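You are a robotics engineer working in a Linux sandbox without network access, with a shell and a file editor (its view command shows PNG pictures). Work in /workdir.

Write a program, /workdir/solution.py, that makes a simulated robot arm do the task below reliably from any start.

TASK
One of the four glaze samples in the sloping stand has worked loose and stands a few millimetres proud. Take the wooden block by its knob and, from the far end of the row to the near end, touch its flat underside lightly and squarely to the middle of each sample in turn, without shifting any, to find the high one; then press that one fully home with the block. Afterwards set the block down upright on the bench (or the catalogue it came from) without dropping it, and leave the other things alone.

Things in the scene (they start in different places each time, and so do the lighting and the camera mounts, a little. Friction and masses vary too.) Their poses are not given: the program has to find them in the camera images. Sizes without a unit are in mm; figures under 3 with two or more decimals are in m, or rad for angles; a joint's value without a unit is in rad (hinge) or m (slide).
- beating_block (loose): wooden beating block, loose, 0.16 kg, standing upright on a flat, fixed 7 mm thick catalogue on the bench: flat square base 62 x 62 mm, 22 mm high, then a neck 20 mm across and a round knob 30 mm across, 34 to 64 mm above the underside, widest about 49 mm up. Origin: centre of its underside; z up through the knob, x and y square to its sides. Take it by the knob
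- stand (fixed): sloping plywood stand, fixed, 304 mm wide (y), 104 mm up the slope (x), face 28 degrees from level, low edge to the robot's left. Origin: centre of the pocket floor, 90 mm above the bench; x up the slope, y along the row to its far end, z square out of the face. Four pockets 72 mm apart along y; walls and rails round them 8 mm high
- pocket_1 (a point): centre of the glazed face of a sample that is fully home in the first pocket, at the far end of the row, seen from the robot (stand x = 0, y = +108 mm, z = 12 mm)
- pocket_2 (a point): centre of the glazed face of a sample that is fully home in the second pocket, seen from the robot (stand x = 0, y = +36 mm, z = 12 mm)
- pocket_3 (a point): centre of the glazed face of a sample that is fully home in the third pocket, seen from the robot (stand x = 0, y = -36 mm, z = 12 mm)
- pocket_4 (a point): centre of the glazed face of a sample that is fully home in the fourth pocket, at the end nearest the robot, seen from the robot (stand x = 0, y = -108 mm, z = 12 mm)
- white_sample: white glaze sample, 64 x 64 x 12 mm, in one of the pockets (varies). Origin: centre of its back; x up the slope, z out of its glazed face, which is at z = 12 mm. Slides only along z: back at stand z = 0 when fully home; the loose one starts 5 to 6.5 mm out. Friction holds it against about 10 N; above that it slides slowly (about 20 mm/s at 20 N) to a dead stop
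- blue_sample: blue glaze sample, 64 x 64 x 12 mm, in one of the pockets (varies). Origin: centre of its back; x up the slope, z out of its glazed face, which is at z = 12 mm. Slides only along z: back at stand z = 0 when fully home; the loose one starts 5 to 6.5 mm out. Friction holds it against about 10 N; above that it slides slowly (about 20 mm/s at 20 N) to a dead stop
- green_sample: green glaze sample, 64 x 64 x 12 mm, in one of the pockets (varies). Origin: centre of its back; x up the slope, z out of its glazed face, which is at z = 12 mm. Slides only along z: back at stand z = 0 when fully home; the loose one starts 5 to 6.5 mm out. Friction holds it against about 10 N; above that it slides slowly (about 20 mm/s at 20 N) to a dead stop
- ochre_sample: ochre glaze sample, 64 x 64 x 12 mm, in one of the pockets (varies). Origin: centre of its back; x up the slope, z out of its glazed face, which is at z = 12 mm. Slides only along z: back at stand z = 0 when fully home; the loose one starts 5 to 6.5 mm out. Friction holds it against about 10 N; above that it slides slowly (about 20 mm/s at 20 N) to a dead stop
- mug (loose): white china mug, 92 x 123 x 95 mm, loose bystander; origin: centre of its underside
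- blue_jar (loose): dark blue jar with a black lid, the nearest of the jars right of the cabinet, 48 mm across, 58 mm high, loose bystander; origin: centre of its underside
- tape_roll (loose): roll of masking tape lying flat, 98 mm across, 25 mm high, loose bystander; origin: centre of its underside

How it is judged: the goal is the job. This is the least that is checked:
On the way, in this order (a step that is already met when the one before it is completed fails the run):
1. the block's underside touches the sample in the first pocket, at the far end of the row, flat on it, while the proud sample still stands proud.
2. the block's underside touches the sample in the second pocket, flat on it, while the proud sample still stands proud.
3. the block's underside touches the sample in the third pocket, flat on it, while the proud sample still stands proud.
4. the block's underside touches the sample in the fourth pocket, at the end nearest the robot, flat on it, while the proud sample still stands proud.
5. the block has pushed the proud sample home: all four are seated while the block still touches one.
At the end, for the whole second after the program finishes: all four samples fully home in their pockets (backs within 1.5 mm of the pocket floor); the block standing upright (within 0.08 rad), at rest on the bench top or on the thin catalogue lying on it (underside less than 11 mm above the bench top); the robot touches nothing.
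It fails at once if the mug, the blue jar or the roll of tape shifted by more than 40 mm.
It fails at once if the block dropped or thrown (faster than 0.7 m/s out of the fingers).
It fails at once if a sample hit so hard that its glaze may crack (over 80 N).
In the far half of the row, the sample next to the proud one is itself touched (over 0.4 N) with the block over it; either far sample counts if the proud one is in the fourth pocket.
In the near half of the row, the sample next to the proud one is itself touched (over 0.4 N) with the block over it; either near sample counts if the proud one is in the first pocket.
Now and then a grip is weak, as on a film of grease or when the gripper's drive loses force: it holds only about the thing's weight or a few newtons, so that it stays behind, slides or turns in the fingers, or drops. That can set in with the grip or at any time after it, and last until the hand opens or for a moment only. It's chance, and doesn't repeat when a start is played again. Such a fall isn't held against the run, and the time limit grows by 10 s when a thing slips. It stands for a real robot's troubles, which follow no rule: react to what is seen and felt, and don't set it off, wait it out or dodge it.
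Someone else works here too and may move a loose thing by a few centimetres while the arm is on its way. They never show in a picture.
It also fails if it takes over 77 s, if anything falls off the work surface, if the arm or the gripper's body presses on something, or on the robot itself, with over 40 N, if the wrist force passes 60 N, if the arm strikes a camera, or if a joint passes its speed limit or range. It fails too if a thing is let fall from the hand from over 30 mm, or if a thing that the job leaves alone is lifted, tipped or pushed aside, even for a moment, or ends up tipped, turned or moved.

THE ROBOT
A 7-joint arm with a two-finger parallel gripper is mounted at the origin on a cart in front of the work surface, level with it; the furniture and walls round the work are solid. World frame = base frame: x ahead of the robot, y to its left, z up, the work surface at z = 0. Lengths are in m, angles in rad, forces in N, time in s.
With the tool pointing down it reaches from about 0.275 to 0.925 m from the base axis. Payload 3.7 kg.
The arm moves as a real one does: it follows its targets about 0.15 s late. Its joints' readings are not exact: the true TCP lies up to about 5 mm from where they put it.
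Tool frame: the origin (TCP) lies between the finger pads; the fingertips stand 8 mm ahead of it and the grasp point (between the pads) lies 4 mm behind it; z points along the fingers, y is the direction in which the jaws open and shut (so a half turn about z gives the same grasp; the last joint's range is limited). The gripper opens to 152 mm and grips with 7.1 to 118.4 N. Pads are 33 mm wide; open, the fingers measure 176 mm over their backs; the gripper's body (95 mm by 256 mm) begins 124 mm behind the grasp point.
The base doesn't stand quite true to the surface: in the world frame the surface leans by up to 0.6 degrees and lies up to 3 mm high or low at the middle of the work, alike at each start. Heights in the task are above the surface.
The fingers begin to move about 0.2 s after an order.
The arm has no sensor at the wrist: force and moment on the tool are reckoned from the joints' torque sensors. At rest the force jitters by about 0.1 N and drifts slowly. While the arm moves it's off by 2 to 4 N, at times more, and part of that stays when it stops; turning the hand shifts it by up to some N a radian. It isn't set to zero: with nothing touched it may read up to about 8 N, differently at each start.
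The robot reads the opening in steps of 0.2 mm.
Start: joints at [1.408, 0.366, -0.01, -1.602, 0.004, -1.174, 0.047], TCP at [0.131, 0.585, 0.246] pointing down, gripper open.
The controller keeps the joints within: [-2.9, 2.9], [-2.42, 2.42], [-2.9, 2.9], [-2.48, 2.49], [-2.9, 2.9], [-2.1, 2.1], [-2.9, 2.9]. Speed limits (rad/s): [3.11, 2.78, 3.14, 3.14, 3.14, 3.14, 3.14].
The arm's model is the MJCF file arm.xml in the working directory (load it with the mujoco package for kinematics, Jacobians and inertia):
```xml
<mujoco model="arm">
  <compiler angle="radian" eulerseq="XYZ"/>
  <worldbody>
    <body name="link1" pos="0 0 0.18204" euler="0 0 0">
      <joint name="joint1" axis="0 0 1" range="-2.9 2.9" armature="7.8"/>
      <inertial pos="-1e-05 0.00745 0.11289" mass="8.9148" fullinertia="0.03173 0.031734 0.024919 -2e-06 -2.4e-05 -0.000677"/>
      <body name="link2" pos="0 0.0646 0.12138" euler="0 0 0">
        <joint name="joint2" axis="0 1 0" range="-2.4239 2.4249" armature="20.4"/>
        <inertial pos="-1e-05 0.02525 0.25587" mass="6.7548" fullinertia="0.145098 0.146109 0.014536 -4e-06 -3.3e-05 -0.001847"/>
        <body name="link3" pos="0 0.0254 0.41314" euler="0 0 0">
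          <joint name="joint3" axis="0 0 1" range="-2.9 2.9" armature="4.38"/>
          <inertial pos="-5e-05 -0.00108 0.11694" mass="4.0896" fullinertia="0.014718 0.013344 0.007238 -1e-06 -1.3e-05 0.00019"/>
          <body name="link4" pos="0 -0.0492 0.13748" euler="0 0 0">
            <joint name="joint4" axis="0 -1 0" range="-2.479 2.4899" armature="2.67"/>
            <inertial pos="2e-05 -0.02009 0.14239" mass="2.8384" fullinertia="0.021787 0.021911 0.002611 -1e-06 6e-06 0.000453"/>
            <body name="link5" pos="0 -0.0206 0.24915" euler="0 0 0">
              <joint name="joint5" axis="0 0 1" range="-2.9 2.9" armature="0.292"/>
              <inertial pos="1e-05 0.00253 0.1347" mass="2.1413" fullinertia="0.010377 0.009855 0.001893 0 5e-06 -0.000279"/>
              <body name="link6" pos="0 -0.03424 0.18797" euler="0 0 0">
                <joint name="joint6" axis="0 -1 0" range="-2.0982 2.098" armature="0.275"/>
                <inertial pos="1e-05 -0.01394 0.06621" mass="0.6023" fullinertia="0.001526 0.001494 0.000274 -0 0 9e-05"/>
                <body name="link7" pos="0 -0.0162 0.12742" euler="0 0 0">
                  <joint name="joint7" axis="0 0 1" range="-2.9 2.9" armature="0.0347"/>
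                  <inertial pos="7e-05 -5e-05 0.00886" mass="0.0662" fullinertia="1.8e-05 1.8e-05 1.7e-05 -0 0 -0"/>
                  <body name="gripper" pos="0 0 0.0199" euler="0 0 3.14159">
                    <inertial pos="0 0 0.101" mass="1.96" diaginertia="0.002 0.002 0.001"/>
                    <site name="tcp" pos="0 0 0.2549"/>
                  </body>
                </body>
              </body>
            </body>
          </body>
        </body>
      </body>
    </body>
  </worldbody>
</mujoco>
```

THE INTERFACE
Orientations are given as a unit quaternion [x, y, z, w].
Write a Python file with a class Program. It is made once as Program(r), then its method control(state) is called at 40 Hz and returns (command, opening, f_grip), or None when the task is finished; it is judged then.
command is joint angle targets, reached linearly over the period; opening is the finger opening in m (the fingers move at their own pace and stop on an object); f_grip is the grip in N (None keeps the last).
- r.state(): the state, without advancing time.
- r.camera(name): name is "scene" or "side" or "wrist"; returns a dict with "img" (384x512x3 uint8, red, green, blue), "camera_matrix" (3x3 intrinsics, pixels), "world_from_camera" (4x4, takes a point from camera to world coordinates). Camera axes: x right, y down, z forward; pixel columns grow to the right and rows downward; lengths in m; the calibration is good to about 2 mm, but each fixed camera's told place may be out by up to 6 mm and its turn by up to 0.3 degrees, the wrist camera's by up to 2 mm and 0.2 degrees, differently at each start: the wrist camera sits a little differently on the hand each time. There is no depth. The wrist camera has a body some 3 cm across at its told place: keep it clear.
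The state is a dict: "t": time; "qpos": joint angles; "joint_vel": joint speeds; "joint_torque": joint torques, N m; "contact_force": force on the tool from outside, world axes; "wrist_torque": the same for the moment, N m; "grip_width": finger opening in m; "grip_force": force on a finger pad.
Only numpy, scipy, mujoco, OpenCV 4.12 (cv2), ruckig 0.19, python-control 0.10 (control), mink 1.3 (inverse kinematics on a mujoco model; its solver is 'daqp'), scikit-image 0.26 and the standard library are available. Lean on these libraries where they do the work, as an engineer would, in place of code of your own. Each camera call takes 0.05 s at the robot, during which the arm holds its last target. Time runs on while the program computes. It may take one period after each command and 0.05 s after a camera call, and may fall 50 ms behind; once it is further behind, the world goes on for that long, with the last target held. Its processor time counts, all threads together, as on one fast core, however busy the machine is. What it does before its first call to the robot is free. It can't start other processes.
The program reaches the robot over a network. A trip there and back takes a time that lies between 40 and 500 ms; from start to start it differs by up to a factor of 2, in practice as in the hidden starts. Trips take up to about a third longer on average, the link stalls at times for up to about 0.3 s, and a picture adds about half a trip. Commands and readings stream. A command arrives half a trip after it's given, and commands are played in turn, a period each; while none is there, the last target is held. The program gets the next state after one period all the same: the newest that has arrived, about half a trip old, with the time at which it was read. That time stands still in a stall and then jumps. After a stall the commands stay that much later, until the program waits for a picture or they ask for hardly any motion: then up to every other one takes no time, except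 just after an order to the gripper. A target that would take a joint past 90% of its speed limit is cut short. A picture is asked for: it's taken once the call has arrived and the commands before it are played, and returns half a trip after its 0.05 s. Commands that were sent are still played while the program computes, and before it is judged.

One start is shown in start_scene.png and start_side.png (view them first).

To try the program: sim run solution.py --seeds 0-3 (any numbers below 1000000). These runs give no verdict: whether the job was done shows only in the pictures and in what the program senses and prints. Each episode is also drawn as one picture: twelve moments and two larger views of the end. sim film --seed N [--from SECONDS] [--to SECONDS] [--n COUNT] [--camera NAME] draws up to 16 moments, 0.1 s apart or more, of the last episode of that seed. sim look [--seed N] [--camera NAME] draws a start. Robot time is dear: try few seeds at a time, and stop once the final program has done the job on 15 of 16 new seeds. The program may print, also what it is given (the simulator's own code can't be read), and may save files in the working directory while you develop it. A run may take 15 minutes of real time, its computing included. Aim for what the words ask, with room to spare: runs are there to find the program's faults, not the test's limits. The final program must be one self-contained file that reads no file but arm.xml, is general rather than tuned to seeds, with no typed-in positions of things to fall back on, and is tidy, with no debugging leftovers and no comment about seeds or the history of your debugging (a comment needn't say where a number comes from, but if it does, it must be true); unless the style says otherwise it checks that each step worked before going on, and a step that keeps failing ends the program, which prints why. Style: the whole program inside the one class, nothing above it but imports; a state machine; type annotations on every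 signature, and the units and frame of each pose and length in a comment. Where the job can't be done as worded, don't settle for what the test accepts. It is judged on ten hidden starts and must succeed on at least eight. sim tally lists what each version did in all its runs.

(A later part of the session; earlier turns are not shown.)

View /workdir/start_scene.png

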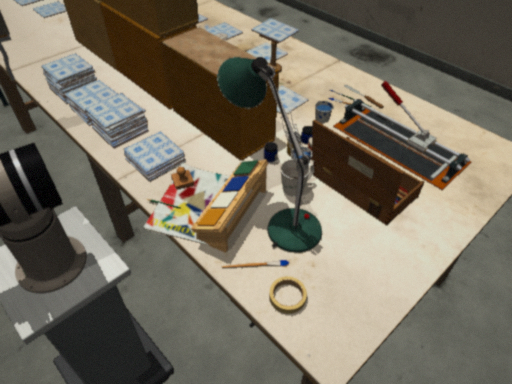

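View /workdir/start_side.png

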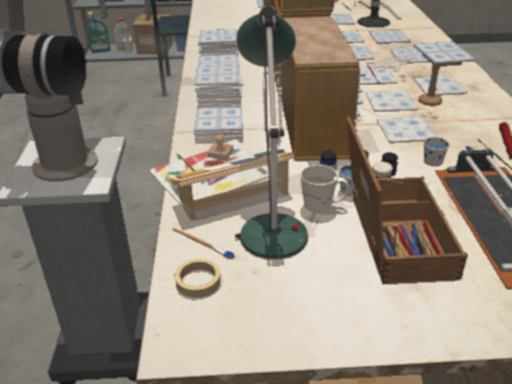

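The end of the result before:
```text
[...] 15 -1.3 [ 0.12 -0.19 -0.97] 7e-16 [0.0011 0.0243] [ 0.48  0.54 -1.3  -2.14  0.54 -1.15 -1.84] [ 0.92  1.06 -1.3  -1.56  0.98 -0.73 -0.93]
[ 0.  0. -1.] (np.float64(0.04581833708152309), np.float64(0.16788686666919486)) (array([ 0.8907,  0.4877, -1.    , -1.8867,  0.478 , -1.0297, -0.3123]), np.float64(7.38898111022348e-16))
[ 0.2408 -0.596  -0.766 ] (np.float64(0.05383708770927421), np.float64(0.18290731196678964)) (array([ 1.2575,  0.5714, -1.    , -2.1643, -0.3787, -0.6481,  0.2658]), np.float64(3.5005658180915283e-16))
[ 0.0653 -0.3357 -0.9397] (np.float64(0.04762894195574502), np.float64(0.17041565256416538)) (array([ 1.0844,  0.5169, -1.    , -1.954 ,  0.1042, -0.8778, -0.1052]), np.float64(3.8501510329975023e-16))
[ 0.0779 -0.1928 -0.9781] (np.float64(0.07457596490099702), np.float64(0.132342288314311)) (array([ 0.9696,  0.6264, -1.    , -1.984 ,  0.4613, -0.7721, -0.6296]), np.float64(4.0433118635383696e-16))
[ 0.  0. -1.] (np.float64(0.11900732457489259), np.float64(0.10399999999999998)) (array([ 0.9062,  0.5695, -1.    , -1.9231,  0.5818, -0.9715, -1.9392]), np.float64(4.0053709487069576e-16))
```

```bash
cd /workdir; ls dev/p1_* 2>/dev/null || sim run dev/p1.py --seeds 1; cd dev; python -c "
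from u import *
P,L=pickle.load(open(glob.glob('p1_*.pkl')[0],'rb'))
I=[p['img'][:,:,::-1] for p in P[1:]]
cv2.imwrite('/tmp/a.png',cv2.resize(np.vstack([np.hstack(I[3*k:3*k+3]) for k in range(4)]),None,fx=1.25,fy=1.25,interpolation=cv2.INTER_CUBIC))
for p in P:
  if p['name']=='wrist': print(np.linalg.inv(fk(p['q']))@p['world_from_camera'],p['camera_matrix'])
for s,q in L[::12]: print('%.3f'%s['t'],s['contact_force'],s['wrist_torque'],(fk(q)-fk(s['qpos']))[:3,3]*1e3,s['grip_width'])
"
```

View /tmp/a.png

```text
seed 1: ran (15.38 s)
  peaks (forces smoothed over 0.04 s; joint_speed as a share of its limit): {'wrist_N': 1.6, 'joint_speed': 0.39}
seed 1 drawn, picture: /workdir/pics/film_2_1.png
1 run
[[-0.     -0.9734 -0.229   0.0829]
 [ 1.      0.0001 -0.0004  0.011 ]
 [ 0.0004 -0.229   0.9734 -0.236 ]
 [ 0.      0.      0.      1.    ]] [[370.4584   0.     254.2155]
 [  0.     370.4584 191.4796]
 [  0.       0.       1.    ]]
[[ 0.     -0.9733 -0.2296  0.083 ]
 [ 1.     -0.      0.0003  0.0109]
 [-0.0003 -0.2296  0.9733 -0.2357]
 [ 0.      0.      0.      1.    ]] [[370.4584   0.     254.2155]
 [  0.     370.4584 191.4796]
 [  0.       0.       1.    ]]
[[ 0.     -0.9733 -0.2296  0.083 ]
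 [ 1.     -0.0001  0.0004  0.0109]
 [-0.0004 -0.2296  0.9733 -0.2357]
 [ 0.      0.      0.      1.    ]] [[370.4584   0.     254.2155]
 [  0.     370.4584 191.4796]
 [  0.       0.       1.    ]]
[[ 0.0001 -0.9733 -0.2296  0.083 ]
 [ 1.     -0.      0.0003  0.0109]
 [-0.0003 -0.2296  0.9733 -0.2357]
 [ 0.      0.      0.      1.    ]] [[370.4584   0.     254.2155]
 [  0.     370.4584 191.4796]
 [  0.       0.       1.    ]]
0.000 [-0.258  -3.6313 -0.9635] [-0.1571  0.035  -0.1267] [ 0.0048 -0.0064 -0.0001] 0.15246
0.400 [-0.1867 -3.6102 -1.0316] [-0.1605  0.0399 -0.1257] [  8.2036 -11.0755  -0.1814] 0.1521
0.692 [-1.1656 -1.9991 -1.7744] [-0.1166  0.177  -0.0918] [ 31.0458 -39.4802  -0.2809] 0.15192
1.000 [-1.9371 -1.6064  0.2409] [ 0.0246  0.074  -0.0333] [ 46.7347 -62.3851  -1.505 ] 0.15192
1.292 [-1.457  -2.0389  0.4318] [-0.0405  0.0215 -0.0802] [ 50.8256 -68.6993  -2.1778] 0.15192
1.592 [ 0.3554 -3.6207 -2.7488] [-0.3336  0.072  -0.1362] [ 36.7184 -49.4776  -2.3928] 0.15192
1.892 [-1.7653 -4.3233 -0.0591] [-0.2212  0.0483 -0.2087] [ 17.0366 -19.1274  -3.6072] 0.15192
2.192 [-3.0314 -3.6325 -2.6207] [-0.182   0.2522 -0.2101] [2.5461 0.1413 0.9586] 0.15192
2.492 [-3.4402 -2.4675 -2.5782] [-0.1186  0.2857 -0.1494] [ 0.3262 -0.3199  0.1058] 0.15192
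2.792 [-3.6294 -2.2406 -2.8771] [-0.1171  0.3243 -0.1006] [ 0.608  -2.9258 -0.5433] 0.15192
3.100 [-4.547  -1.1632 -1.6171] [-0.0247  0.2624 -0.0542] [  2.3974 -20.5621  -6.2237] 0.15192
3.392 [-3.6269 -1.814  -0.2071] [-0.0132  0.1289 -0.1464] [  7.2531 -38.6875  -9.5865] 0.15192
3.692 [-3.1122 -2.1553 -2.7181] [-0.0466  0.3114 -0.1742] [  9.6113 -45.7157 -10.7535] 0.15192
4.000 [-4.0254 -1.9161 -1.7757] [-0.0722  0.2386 -0.1874] [  7.6306 -35.9791  -8.5639] 0.15192
4.292 [-4.4081 -1.1559 -0.6487] [-0.075   0.1439 -0.1311] [  6.0334 -17.1292  -2.958 ] 0.15192
4.592 [-4.4318 -2.7221 -2.2805] [-0.0627  0.283  -0.3001] [ 1.3238 -1.1226  0.5805] 0.15192
4.892 [-4.5645 -2.3878 -1.1627] [-0.0465  0.2222 -0.3023] [ 0.0373 -0.2941  0.0009] 0.15192
5.567 [-4.4962 -2.5892 -0.5158] [-0.0622  0.1681 -0.3228] [ 0.0789 -0.4078  0.2844] 0.15192
5.858 [-4.4587 -1.4968 -0.9241] [ 0.1318  0.1187 -0.3627] [ 1.5213 -7.1867  1.5739] 0.15192
6.150 [-4.8435 -1.0818 -1.2687] [ 0.1859  0.253  -0.2239] [ -0.7413 -15.2852   2.3642] 0.15192
6.458 [-3.457  -0.8645 -1.2338] [ 0.481   0.2694 -0.1518] [  1.0015 -21.3747   3.7277] 0.15192
6.758 [-3.6053 -2.0816  0.1435] [ 0.7857  0.3086 -0.2382] [  0.5019 -21.4024   1.5848] 0.1521
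7.067 [-2.4297 -2.5442 -0.185 ] [ 1.0984  0.4427 -0.2376] [ -1.0218 -13.2662   0.3268] 0.1521
7.358 [-4.3949 -1.4882  0.7164] [ 1.2524  0.4552 -0.1369] [-2.5635 -4.5159 -1.0724] 0.1521
7.667 [-4.1124 -0.8222  0.5285] [ 1.2617  0.5096 -0.0724] [-0.7336 -0.2668 -0.3989] 0.1521
7.967 [-3.3988 -1.2281  1.0989] [ 1.2895  0.424  -0.107 ] [-0.1908 -0.0968 -0.1058] 0.1521
8.617 [-3.522 -1.236  1.332] [ 1.2719  0.3975 -0.1038] [-0.0386  2.6148 -2.6445] 0.14706
8.917 [-4.6902 -1.794   1.6754] [ 1.2268  0.3781 -0.1638] [ 4.0952  9.1822 -7.4458] 0.0828
9.217 [-3.3083 -2.2348  1.7626] [ 1.0863  0.3386 -0.2017] [  3.7437  15.2421 -13.2204] 0.07002
9.525 [-2.8036 -1.8316  0.9631] [ 0.8424  0.3424 -0.1537] [  0.8836  14.3339 -14.5629] 0.07002
9.817 [-4.5497 -2.7212  0.8626] [ 0.6184  0.2741 -0.2302] [  1.0591  11.2444 -10.9913] 0.07002
10.117 [-2.7197 -3.2998 -0.0644] [ 0.4284  0.2329 -0.2576] [ 0.9726  4.6534 -3.7475] 0.07002
10.425 [-1.8498 -3.8805  0.0856] [ 0.3508  0.2054 -0.33  ] [ 0.266   0.0891 -0.0254] 0.07002
10.717 [-1.7081 -3.5752  0.0067] [ 0.3337  0.2093 -0.3057] [ 0.0327 -0.0589  0.0168] 0.07002
11.383 [-1.2504 -3.5054  0.08  ] [ 0.3437  0.1974 -0.2941] [-0.229   0.5514  0.2633] 0.07002
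11.683 [-1.8053 -4.5566 -0.7627] [ 0.3239  0.2636 -0.368 ] [-2.0827  4.7609  2.7127] 0.03204
11.992 [-1.3617 -4.3546 -1.4372] [ 0.2251  0.3242 -0.3285] [-5.0311  8.7492  4.9176] 0.030060000000000003
12.283 [-2.0087 -3.2463  0.3825] [ 0.1862  0.2052 -0.1703] [-2.6895 11.5564  6.9369] 0.030060000000000003
12.583 [-0.1656 -1.77    0.2671] [ 0.0921  0.1002 -0.0837] [-2.1345  9.8268  6.2701] 0.030060000000000003
12.892 [ 1.5097 -2.6222 -1.7882] [-0.1432  0.0805 -0.2077] [-0.7739  4.9836  3.6403] 0.030060000000000003
13.183 [ 0.5068 -3.6077 -1.1509] [-0.193   0.0342 -0.1194] [0.129  0.9295 0.9412] 0.030060000000000003
13.483 [ 1.2079 -2.8525 -0.3408] [-0.0851 -0.0021 -0.1644] [0.2238 0.1202 0.4383] 0.030060000000000003
```

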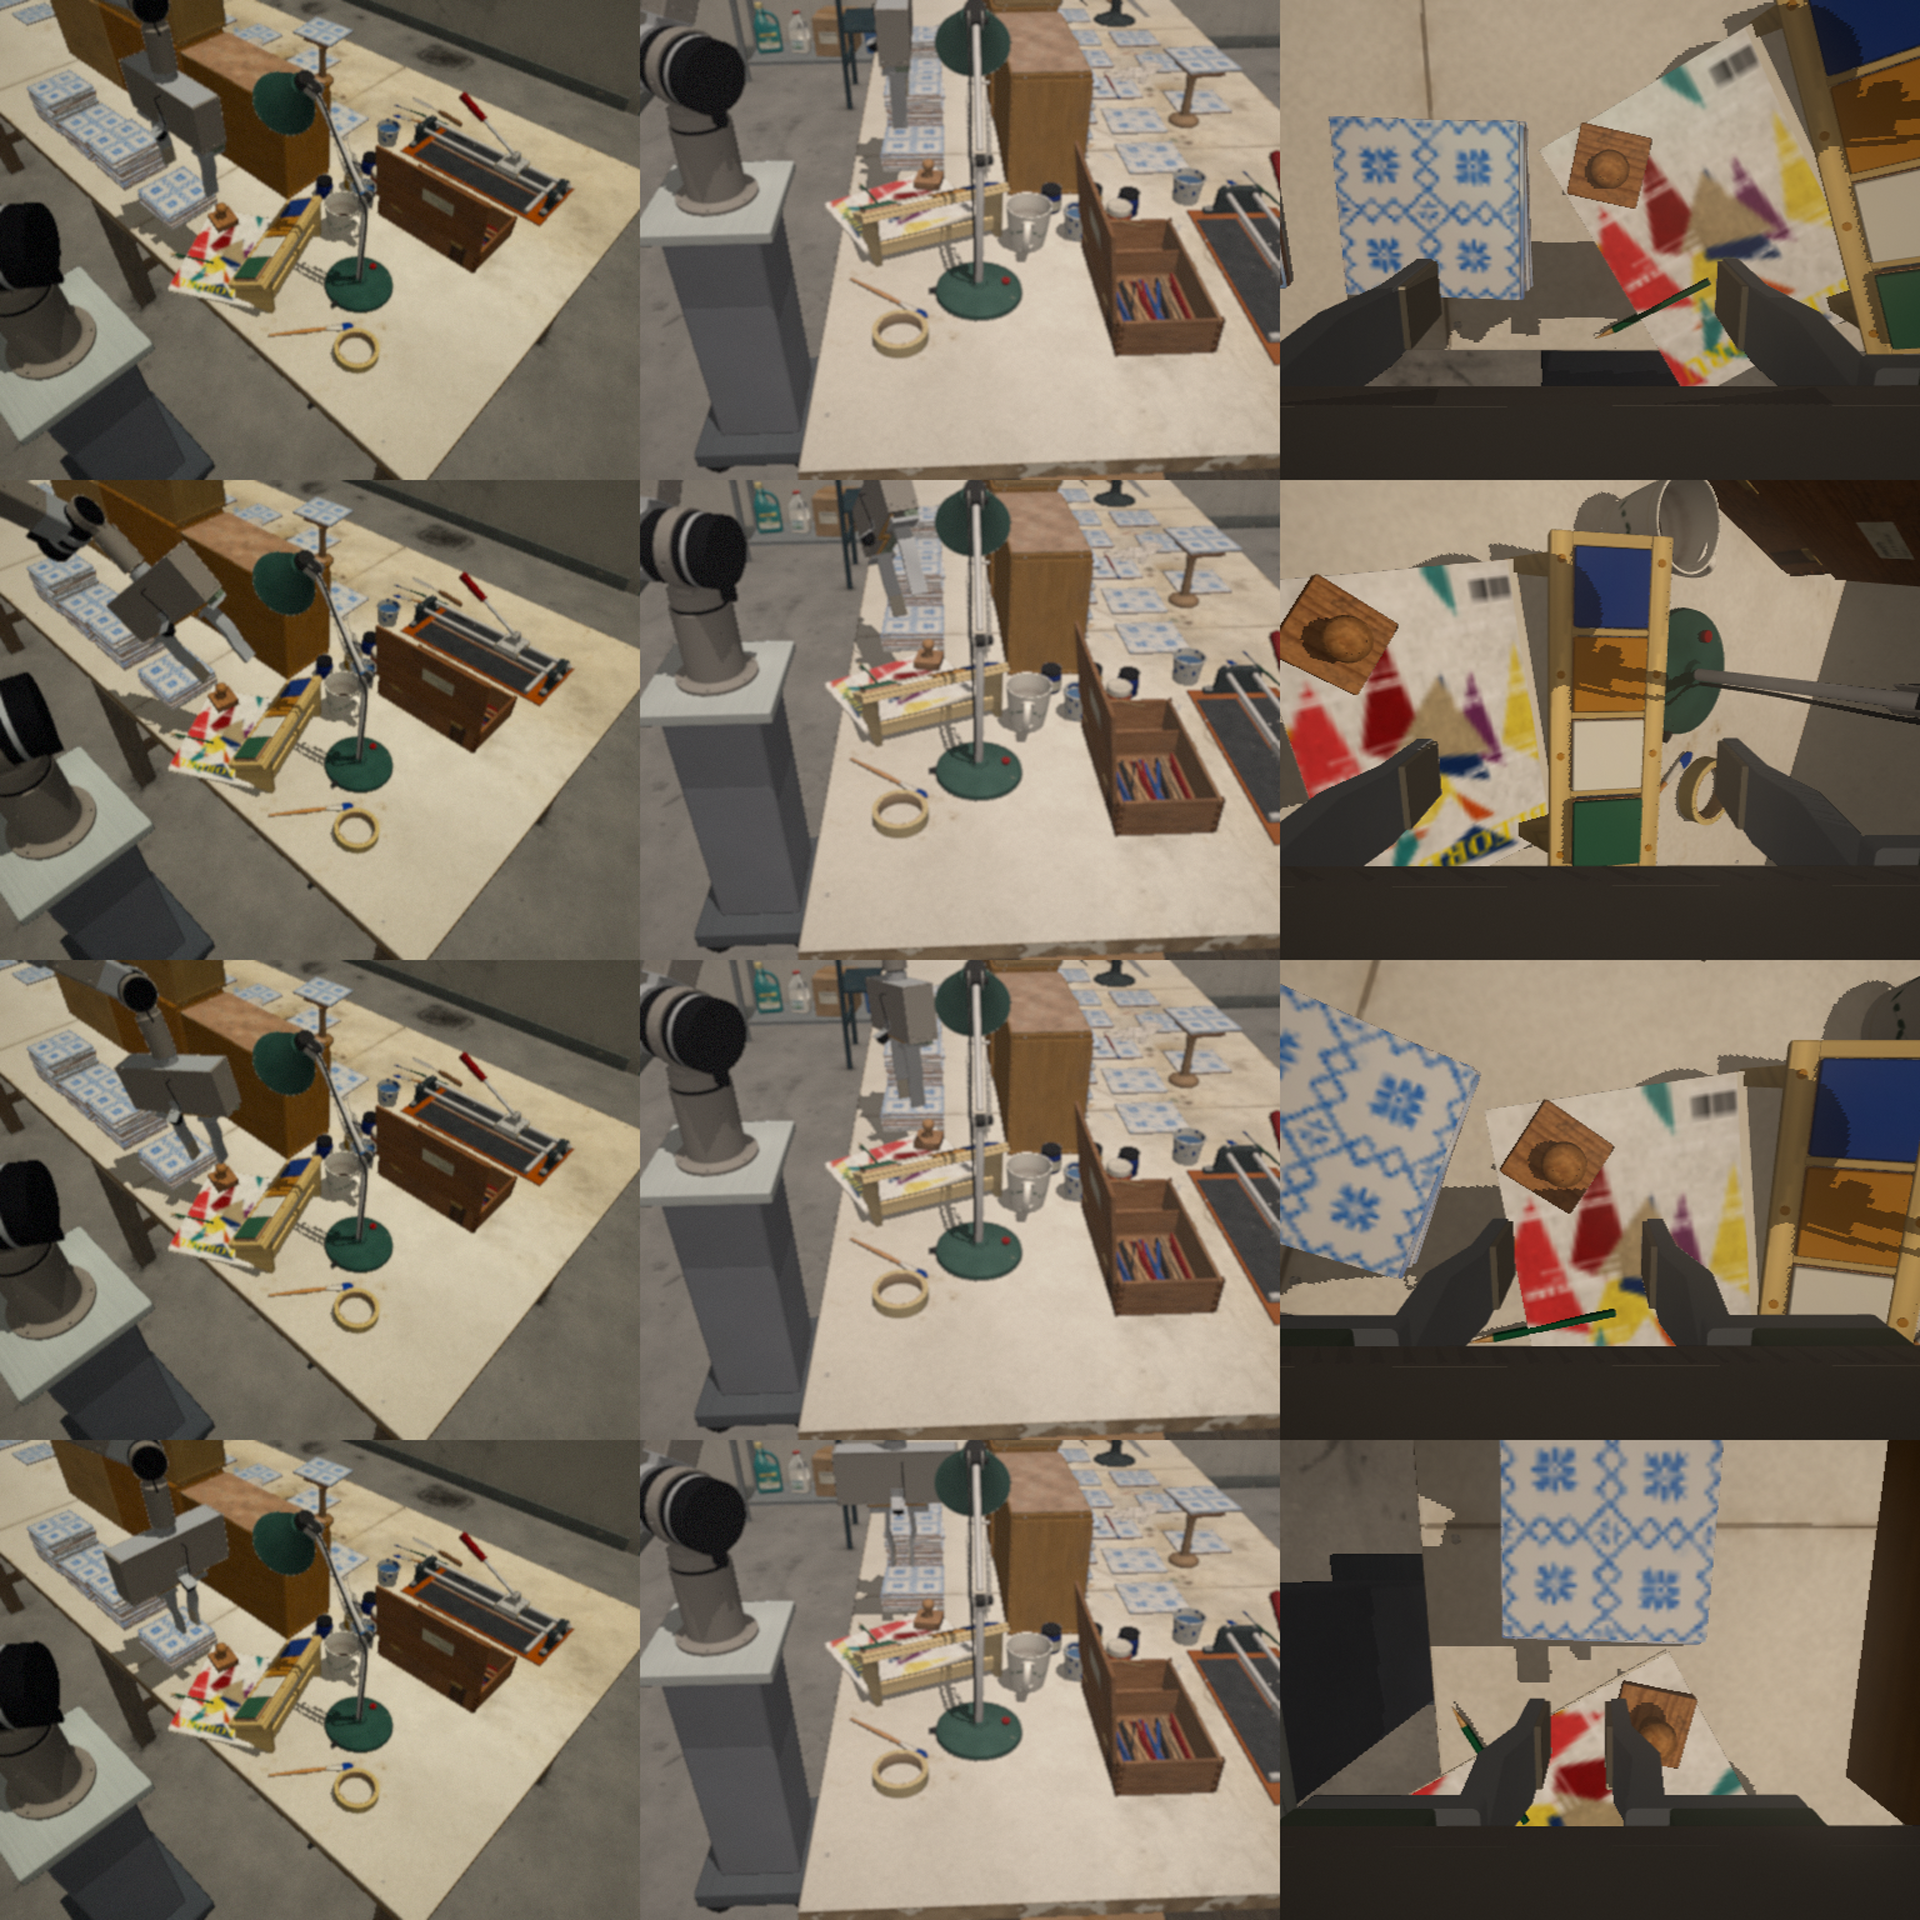

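```bash
cd /workdir/dev; python -c "
from reach import *
import itertools
P,L=pickle.load(open(glob.glob('p1_*.pkl')[0],'rb'))
I=[];k=4
for i in (4,5,7,8,10,11):
  p=P[i];x0=60 if p['name']=='scene' else 140
  im=cv2.resize(p['img'][:190,x0:x0+230,::-1],None,fx=k,fy=k,interpolation=cv2.INTER_CUBIC);im=(255*(im/255)**.7).astype('uint8');T=fk(p['q'])
  px=lambda X:tuple(((proj(p,X)-[x0,0]+.5)*k).astype(int))
  C=np.array(list(itertools.product((-.0475,.0475),(-.128,.128),(-.128,-.235))))
  for a in C:
    for b in C:
      if (a!=b).sum()==1: cv2.line(im,px(T[:3,:3]@a+T[:3,3]),px(T[:3,:3]@b+T[:3,3]),(0,0,255),1)
  for X in lamp: cv2.circle(im,px(X),1,(0,255,255),-1)
  C=np.array(list(itertools.product((.662,.83),(-.055,.37),(0,.305))))
  for a in C:
    for b in C:
      if (a!=b).sum()==1: cv2.line(im,px(a),px(b),(255,0,0),1)
  I.append(im)
cv2.imwrite('/tmp/a.png',np.vstack([np.hstack(I[2*k:2*k+2]) for k in range(3)]))
"
```

View /tmp/a.png

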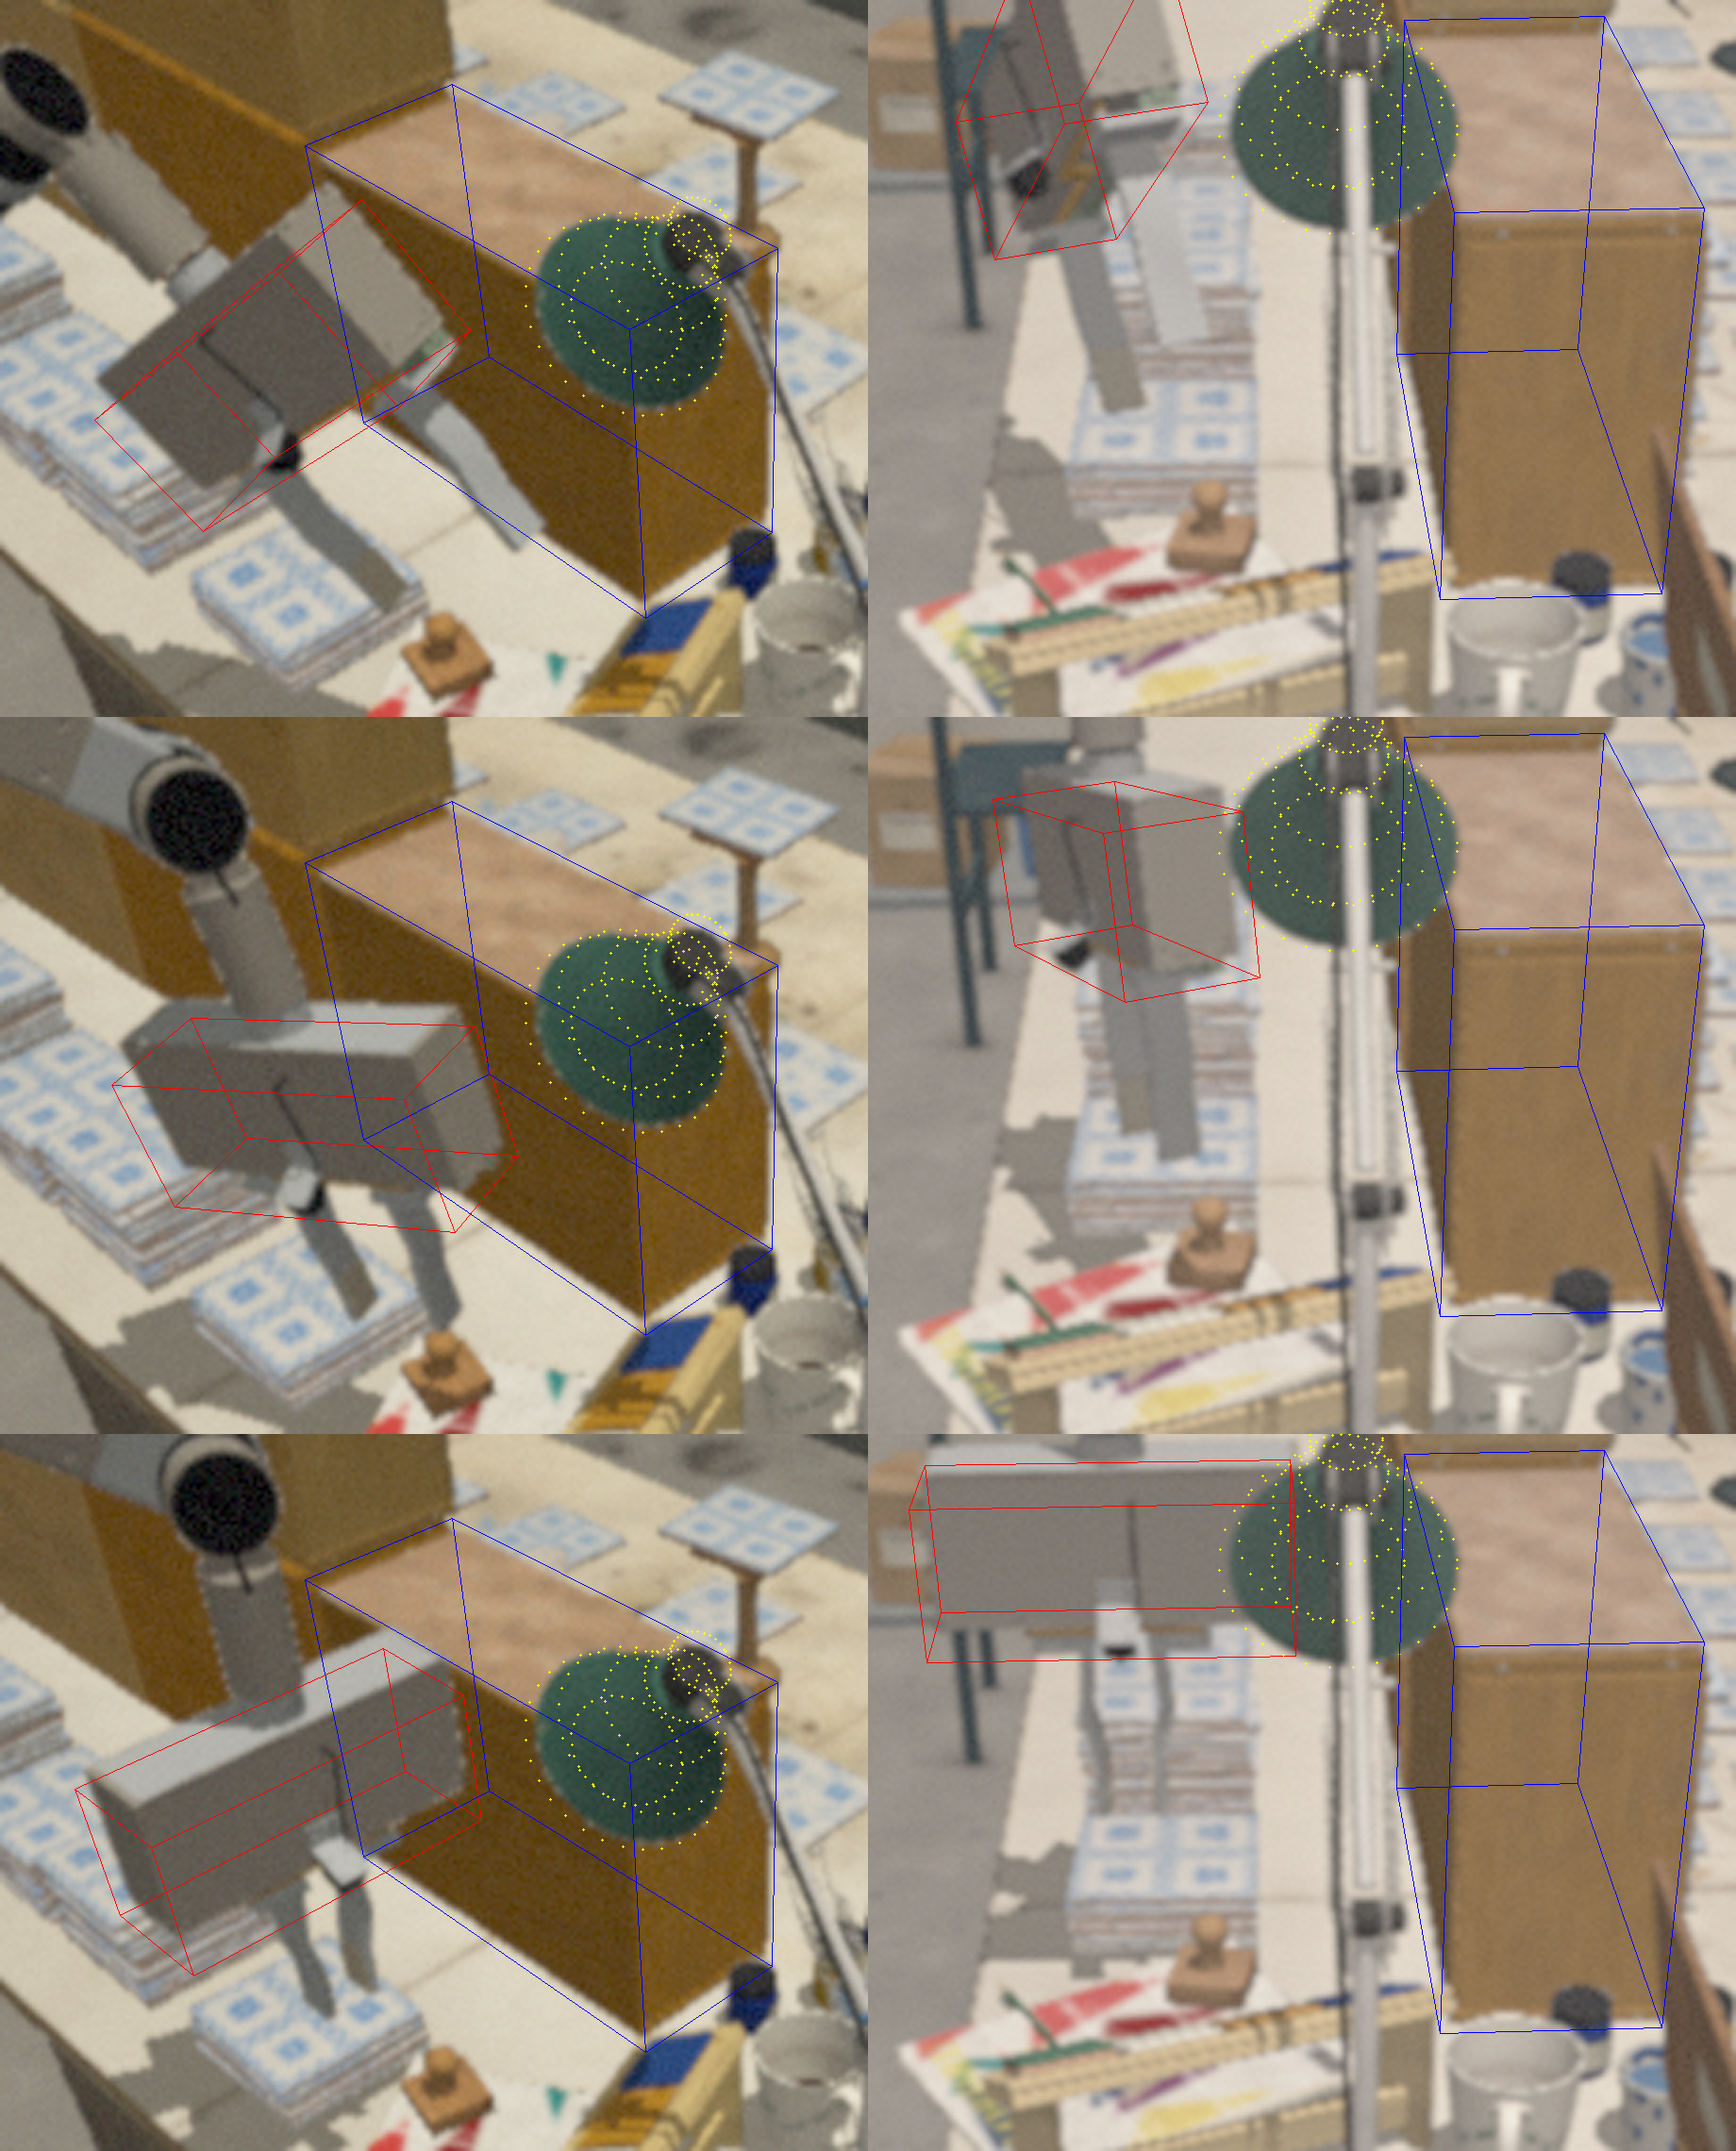

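```bash
cd /workdir/dev; cat > r3.py <<'E'
from reach import *
import itertools
boxes=[([0,0,-.19],[.0475,.128,.062]),([0,0,-.36],[.045,.045,.11]),([.083,.011,-.24],[.018,.018,.02]),([-.06,0,-.135],[.02,.02,.025])]
lamp=np.array([np.array([.581,-.150,.399])+ax*h+r*(np.cos(t)*e1+np.sin(t)*e2) for h,r in [(0,.069),(0,.045),(0,.02),(.03,.058),(.06,.04),(.09,.025),(.12,.02)] for t in np.arange(0,6.28,.15)])
cab=np.vstack([[[.665,y,z] for y in np.arange(-.045,.3,.008) for z in np.arange(.0,.305,.01)],[[x,-.045,z] for x in np.arange(.665,.8,.01) for z in np.arange(.1,.305,.01)]])
def dist(T,P):
    p=(P-T[:3,3])@T[:3,:3];o=[]
    for c,h in boxes:
        d=abs(p-c)-h;o.append((np.linalg.norm(d.clip(0),axis=1)+d.max(1).clip(None,0)).min())
    return min(o)
def hand(S,y,h,phi,a,b):
    T=tool(S,y,.049+h,np.radians(phi));T[:3,:3]=T[:3,:3]@Ro.from_euler('XY',[b,a],degrees=True).as_matrix();T[:3,3]+=T[:3,2]*.004;return T
if __name__=='__main__':
  St=[stand(x,y,np.radians(a)) for x in(.458,.498) for y in (-.145,-.198) for a in (15,31)]
  res=[]
  for phi,a,b in itertools.product(range(-120,121,15),range(-30,31,10),(-20,-10,0,10,20)):
    C=np.array([(dist(T,lamp),dist(T,cab)) for S in St for y in (.108,.036) for h in (0,.02) for T in [hand(S,y,h,phi,a,b)]]).min(0)
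    if C.min()<0: continue
    best=[]
    for q3 in (-.8,-1.1,-1.3):
      Q=[ik(hand(S,-.108,0,phi,a,b),np.array([1.2,.3,q3,-2.3,-.5,-.8,0.]),25) for S in St[:4]]
      best.append(min(q[3] if e<1e-4 else -9 for q,e in Q))
    res.append((phi,a,b,*(C*1e3),*best))
  for r in sorted(res,key=lambda r:-max(r[5:]))[:60]: print(np.round(r,2))
E
python r3.py
```

```text
[  0.     0.   -10.     2.99  12.02  -2.63  -2.6   -2.4 ]
[-15.     0.   -10.     1.69  16.96  -2.65  -2.62  -2.41]
[45.   10.   10.    4.91 11.78 -9.   -9.   -2.63]
[  0.    10.   -10.     2.99  51.39  -2.7   -2.63  -2.7 ]
[ 30.    10.   -10.    11.79  15.62  -2.7   -2.65  -2.67]
[ 15.    10.   -10.     7.21  44.26  -2.71  -2.65  -2.7 ]
[  0.     0.   -20.    40.86   9.67  -2.7   -2.66  -9.  ]
[ 30.    10.   -20.    40.99   7.63  -2.71  -2.66  -2.7 ]
[ 45.    20.   -10.    47.96   2.73  -2.79  -2.73  -2.66]
[-75.     0.   -20.    30.58   9.87  -2.72  -2.68  -2.74]
[-105.    -10.    -20.     60.28   11.39   -2.73   -2.69   -2.74]
[-120.    -20.    -20.     69.02   33.82   -2.79   -2.74   -2.69]
[45.   20.    0.   38.57 16.19 -2.75 -2.69 -2.83]
[-45.     0.   -20.    23.49   0.78  -2.75  -2.69  -2.7 ]
[-60.     0.   -20.    24.92   3.41  -2.73  -2.69  -2.72]
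[30.   20.    0.    7.28 46.18 -2.73 -2.69 -2.8 ]
[-15.     0.   -20.    33.83  17.3   -2.75  -2.7   -2.76]
[ 15.    20.   -10.    14.62  75.29  -2.76  -2.7   -2.87]
[ 30.    20.   -10.    29.88  37.2   -2.8   -2.74  -2.71]
[30.   20.   10.   11.06 55.8  -2.71 -2.71 -9.  ]
[ 15.    10.   -20.    39.07  30.71  -2.77  -2.71  -2.78]
[105.     0.    20.    25.47   9.87  -9.    -2.71  -2.74]
[  0.    20.   -10.     2.99  76.97  -2.76  -2.71  -2.76]
[-120.    -20.    -10.     75.82   12.12   -2.76   -2.71   -9.  ]
[-75.   -10.   -20.    67.64   4.94  -2.77  -2.71  -9.  ]
[-90.   -10.   -20.    72.54  10.27  -2.76  -2.71  -2.75]
[-30.    10.   -20.     6.55  24.92  -2.76  -2.71  -2.84]
[-30.     0.   -20.    26.51   4.48  -2.77  -2.71  -2.8 ]
[-15.    10.   -20.    22.26  40.42  -2.79  -2.73  -2.88]
[45.   20.   10.   26.98 31.99 -9.   -9.   -2.73]
[120.     0.    20.    24.92   3.41  -9.    -2.73  -2.8 ]
[  0.    10.   -20.    40.86  51.22  -2.8   -2.74  -9.  ]
[ 30.    20.   -20.    58.    29.25  -2.84  -2.78  -2.74]
[75.   10.   20.   13.71 11.39 -9.   -9.   -2.75]
[60.   20.   10.   39.97 12.12 -2.76 -2.8  -2.85]
[ 15.    30.    10.    13.46 104.72  -9.    -2.76  -9.  ]
[105.    10.    20.    56.69   4.94  -2.77  -2.87  -2.84]
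[-15.    20.   -20.    18.32  63.42  -2.83  -2.77  -2.89]
[-105.    -20.    -20.     81.03   23.11   -2.83   -2.77   -2.86]
[90.   10.   20.   34.67 10.27 -9.   -2.83 -2.77]
[ 15.    30.     0.     5.61 101.55  -2.8   -2.84  -2.86]
[90.   20.   20.   72.97 16.59 -2.89 -9.   -2.81]
[  0.    20.   -20.    40.86  77.18  -2.87  -2.82  -9.  ]
[60.   20.   20.   28.15 33.82 -2.86 -2.86 -2.82]
[  0.    30.   -10.     5.27 100.09  -2.82  -2.86  -2.95]
[-90.   -20.   -20.    95.8   16.59  -2.89  -2.83  -9.  ]
[ 15.    20.   -20.    46.7   71.43  -2.9   -2.83  -9.  ]
[30.   30.   10.   42.   77.43 -2.84 -2.88 -2.92]
[ 45.    30.   -20.    79.42  10.07  -2.95  -2.89  -2.85]
[30.   30.    0.   37.13 67.97 -2.85 -2.98 -2.98]
[-15.    30.   -20.    18.32  85.98  -2.88  -2.88  -2.86]
[45.   30.   10.   58.22 50.93 -2.88 -2.87 -2.99]
[60.   30.    0.   93.79  6.63 -2.94 -2.87 -9.  ]
[-120.    -30.      0.     97.31    6.63   -2.94   -2.87   -9.  ]
[ 15.    30.   -10.    26.16  98.02  -2.88  -3.05  -9.  ]
[45.   30.   20.   39.63 67.23 -2.89 -2.95 -2.95]
[75.   20.   20.   53.33 23.11 -9.   -2.95 -2.95]
[-120.   -30.   -20.    88.6   48.9   -9.    -9.    -9. ]
[-120.    -30.    -10.    100.52   27.16   -9.     -9.     -9.  ]
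[-120.    -10.    -20.     41.03   17.34   -9.     -9.     -9.  ]
```

```bash
cd /workdir/dev; cat > r4.py <<'E'
from r3 import *
from scipy.optimize import minimize
def err(q,T):
    F=fk(q);return np.r_[T[:3,3]-F[:3,3],Ro.from_matrix(T[:3,:3]@F[:3,:3].T).as_rotvec()]
def margin(T,q):
    q,_=ik(T,np.array(q,float));L=lim.copy();L[6]=99
    r=minimize(lambda x:-x[7],np.r_[q,-.2],method='SLSQP',constraints=[dict(type='eq',fun=lambda x:err(x[:7],T)),dict(type='ineq',fun=lambda x:np.r_[L-x[:7],L+x[:7]]-x[7])])
    return r.x
if __name__=='__main__':
  for s in list(np.load('stands.npy'))[:12]+[(x,y,np.radians(a)) for x in(.458,.498) for y in (-.145,-.198) for a in (15,31)]:
    S=stand(*s)
    C={phi:min(min(dist(T,lamp),dist(T,cab)) for y in (.108,.036) for h in (0,.02) for T in [hand(S,y,h,phi,0,0)]) for phi in range(-180,180,15)}
    b=max(C,key=C.get)
    T=hand(S,-.108,0,0,0,0)
    print(np.round(s,3),b,'%.0f'%(C[b]*1e3),margin(T,[.6,0,-.6,-2,-.5,-1,0]).round(2),margin(T,[0,0,0,-2,2.2,.8,0]).round(2))
E
python r4.py
```

```text
[ 0.468 -0.192  0.454] -120 23 [ 0.73  1.07 -1.59 -2.23  1.36 -0.83 -2.    0.25] [ 0.4   0.23 -0.84 -2.31  2.68  0.34 -3.58  0.17]
[ 0.493 -0.189  0.314] 135 -8 [ 0.77  1.21 -1.63 -2.15  1.3  -0.94 -1.7   0.33] [ 0.41  0.28 -0.74 -2.23  2.65  0.47 -3.33  0.25]
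[ 0.471 -0.153  0.384] -135 19 [ 0.87  1.17 -1.63 -2.22  1.29 -0.89 -1.74  0.26] [ 0.63  0.27 -0.9  -2.29  2.68  0.44 -3.35  0.19]
[ 0.467 -0.155  0.314] -135 17 [ 0.89  1.21 -1.65 -2.21  1.26 -0.93 -1.63  0.27] [ 0.67  0.28 -0.9  -2.27  2.69  0.49 -3.27  0.21]
[ 0.477 -0.145  0.419] -135 23 [ 0.88  1.16 -1.63 -2.22  1.3  -0.89 -1.77  0.26] [ 0.63  0.26 -0.89 -2.29  2.68  0.43 -3.38  0.19]
[ 0.491 -0.17   0.279] -45 -2 [ 0.84  1.24 -1.65 -2.15  1.26 -0.97 -1.59  0.33] [ 0.49  0.28 -0.75 -2.23  2.65  0.52 -3.22  0.25]
[ 0.468 -0.181  0.489] -120 31 [ 0.75  1.06 -1.58 -2.24  1.36 -0.82 -2.02  0.24] [ 0.43  0.22 -0.85 -2.32  2.68  0.33 -3.59  0.16]
[ 0.49  -0.157  0.314] -180 -1 [ 0.87  1.23 -1.65 -2.16  1.27 -0.96 -1.61  0.32] [ 0.54  0.28 -0.78 -2.24  2.66  0.51 -3.24  0.24]
[ 0.493 -0.183  0.489] 60 7 [ 0.74  1.09 -1.58 -2.19  1.37 -0.85 -1.99  0.29] [ 0.36  0.24 -0.78 -2.28  2.7   0.34 -3.61  0.2 ]
[ 0.469 -0.168  0.419] -120 16 [ 0.82  1.13 -1.61 -2.23  1.32 -0.86 -1.85  0.25] [ 0.55  0.25 -0.88 -2.3   2.67  0.4  -3.44  0.18]
[ 0.46  -0.156  0.384] -135 24 [ 0.88  1.15 -1.63 -2.24  1.29 -0.88 -1.76  0.24] [ 0.65  0.25 -0.92 -2.3   2.66  0.44 -3.34  0.18]
[ 0.478 -0.164  0.349] -135 6 [ 0.85  1.19 -1.63 -2.19  1.29 -0.92 -1.7   0.29] [ 0.58  0.28 -0.86 -2.27  2.69  0.46 -3.34  0.21]
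[ 0.458 -0.145  0.262] 45 17 [ 0.94  1.24 -1.66 -2.21  1.23 -0.96 -1.52  0.27] [ 0.72  0.28 -0.9  -2.27  2.69  0.54 -3.16  0.21]
[ 0.458 -0.145  0.541] 60 51 [ 0.86  1.04 -1.6  -2.28  1.35 -0.8  -2.01  0.2 ] [ 0.59  0.2  -0.91 -2.34  2.63  0.35 -3.52  0.14]
[ 0.458 -0.198  0.262] -90 4 [ 0.78  1.19 -1.64 -2.2   1.28 -0.92 -1.69  0.28] [ 0.54  0.28 -0.89 -2.27  2.69  0.46 -3.32  0.21]
[ 0.458 -0.198  0.541] -120 45 [ 0.67  0.98 -1.55 -2.26  1.4  -0.78 -2.2   0.22] [ 0.28  0.18 -0.81 -2.34  2.71  0.27 -3.78  0.14]
[ 0.498 -0.145  0.262] 0 4 [ 0.9   1.28 -1.66 -2.13  1.23 -1.01 -1.48  0.35] [ 0.52  0.28 -0.69 -2.21  2.63  0.58 -3.12  0.27]
[ 0.498 -0.145  0.541] -135 21 [ 0.83  1.1  -1.59 -2.2   1.36 -0.85 -1.96  0.28] [ 0.48  0.25 -0.82 -2.29  2.7   0.35 -3.58  0.19]
[ 0.498 -0.198  0.262] -60 -2 [ 0.76  1.24 -1.64 -2.12  1.28 -0.97 -1.63  0.36] [ 0.36  0.28 -0.68 -2.21  2.63  0.51 -3.26  0.27]
[ 0.498 -0.198  0.541] -120 12 [ 0.66  1.05 -1.55 -2.18  1.4  -0.83 -2.12  0.3 ] [ 0.19  0.22 -0.68 -2.29  2.71  0.29 -3.74  0.19]
```

```bash
cd /workdir/dev; cat > r5.py <<'E'
from r4 import *
St=[stand(x,y,np.radians(a)) for x in(.458,.498) for y in (-.145,-.198) for a in (15,31)]
for phi,a,b in [(45,20,0),(40,20,0),(40,22,0),(37,25,0),(40,25,0),(30,30,0),(30,20,-10),(15,10,-20),(0,10,-20),(0,5,-17)]:
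    C=np.array([(dist(T,lamp),dist(T,cab)) for S in St for y in (.108,.072,.036,0,-.036) for h in (0,.02) for T in [hand(S,y,h,phi,a,b)]]).min(0)
    Q=np.array([margin(hand(S,-.108,0,phi,a,b),[.85,1.15,-1.6,-2.2,1.3,-.9,-1.7]) for S in St[:4]])
    print(phi,a,b,(C*1e3).round(),Q[Q[:,7].argmin()].round(2))
for yaw in (20,0,-20,-45,-70,-90,-110):
  for x,y in ((.40,0),(.52,0.04),(.52,-.04)):
    T=np.eye(4);T[:3,:3]=Ro.from_euler('z',yaw,degrees=True).as_matrix()@np.diag([1,-1,-1])@Ro.from_euler('y',22,degrees=True).as_matrix();T[:3,3]=[x,y,.054]
    U=T.copy();U[2,3]+=.09
    print(yaw,x,margin(T,[.85,1.15,-1.6,-2.2,1.3,-.9,-1.7]).round(2),np.round([dist(T,cab),dist(U,lamp)],3))
E
python r5.py
```

```text
45 20 0 [39. 16.] [ 0.75  0.88 -1.55 -2.61  2.18 -0.82 -2.2  -0.13]
40 20 0 [28. 26.] [ 0.71  0.83 -1.53 -2.6   2.15 -0.82 -2.32 -0.12]
40 22 0 [34. 30.] [ 0.61  0.85 -1.52 -2.64  2.2  -0.94 -2.43 -0.16]
37 25 0 [37. 42.] [ 0.39  0.82 -1.47 -2.69  2.21 -1.13 -2.68 -0.21]
40 25 0 [43. 36.] [ 0.42  0.86 -1.48 -2.7   2.25 -1.15 -2.61 -0.22]
30 30 0 [37. 68.] [-0.15  0.77 -1.27 -2.75  2.06 -1.43 -3.17 -0.27]
30 20 -10 [30. 37.] [ 0.78  1.04 -1.58 -2.65  2.27 -0.91 -2.46 -0.17]
15 10 -20 [39. 31.] [ 0.73  1.2  -1.59 -2.59  2.26 -0.87 -2.62 -0.11]
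0 10 -20 [41. 51.] [ 0.53  1.07 -1.56 -2.63  2.28 -1.05 -3.14 -0.15]
0 5 -17 [30. 30.] [ 0.74  1.02 -1.55 -2.52  2.13 -0.71 -2.85 -0.04]
20 0.4 [ 0.66  0.97 -1.36 -2.33  1.63 -1.17 -2.05  0.15] [0.238 0.111]
20 0.52 [ 0.77  1.14 -1.4  -2.09  1.67 -1.25 -1.71  0.39] [0.111 0.036]
20 0.52 [ 0.56  1.16 -1.4  -2.06  1.66 -1.34 -1.88  0.42] [ 0.126 -0.002]
0 0.4 [ 0.86  0.93 -1.35 -2.36  1.68 -0.94 -1.59  0.12] [0.254 0.148]
0 0.52 [ 0.91  1.14 -1.4  -2.1   1.66 -1.07 -1.26  0.38] [0.134 0.066]
0 0.52 [ 0.7   1.14 -1.4  -2.1   1.67 -1.14 -1.47  0.38] [0.134 0.039]
-20 0.4 [ 1.05  0.99 -1.36 -2.33  1.62 -0.8  -1.01  0.15] [0.225 0.155]
-20 0.52 [ 1.03  1.21 -1.44 -2.06  1.58 -0.99 -0.74  0.42] [0.105 0.11 ]
-20 0.52 [ 0.83  1.17 -1.42 -2.09  1.62 -1.01 -0.97  0.39] [0.105 0.052]
-45 0.4 [ 1.17  1.21 -1.46 -2.24  1.45 -0.9  -0.27  0.24] [0.177 0.165]
-45 0.52 [ 1.09  1.37 -1.52 -1.96  1.44 -1.07 -0.08  0.52] [0.057 0.13 ]
-45 0.52 [ 0.93  1.32 -1.49 -2.    1.48 -1.03 -0.3   0.48] [0.057 0.062]
-70 0.4 [ 1.16  1.4  -1.56 -2.1   1.32 -1.11  0.32  0.38] [0.146 0.163]
-70 0.52 [ 1.06  1.5  -1.6  -1.82  1.32 -1.24  0.49  0.66] [0.026 0.141]
-70 0.52 [ 0.92  1.46 -1.58 -1.87  1.35 -1.18  0.3   0.61] [0.026 0.071]
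-90 0.4 [ 1.09  1.49 -1.6  -2.    1.24 -1.27  0.71  0.48] [0.137 0.157]
-90 0.52 [ 1.01  1.49 -1.57 -1.7   1.19 -1.32  0.92  0.78] [0.017 0.141]
-90 0.52 [ 0.87  1.53 -1.62 -1.75  1.27 -1.32  0.71  0.73] [0.017 0.069]
-110 0.4 [ 1.    1.53 -1.62 -1.9   1.18 -1.4   1.05  0.58] [0.097 0.113]
-110 0.52 [ 0.94  1.27 -1.29 -1.61  0.87 -1.23  1.47  0.87] [-0.015  0.14 ]
-110 0.52 [ 0.83  1.37 -1.42 -1.64  1.02 -1.26  1.22  0.84] [-0.015  0.067]
```

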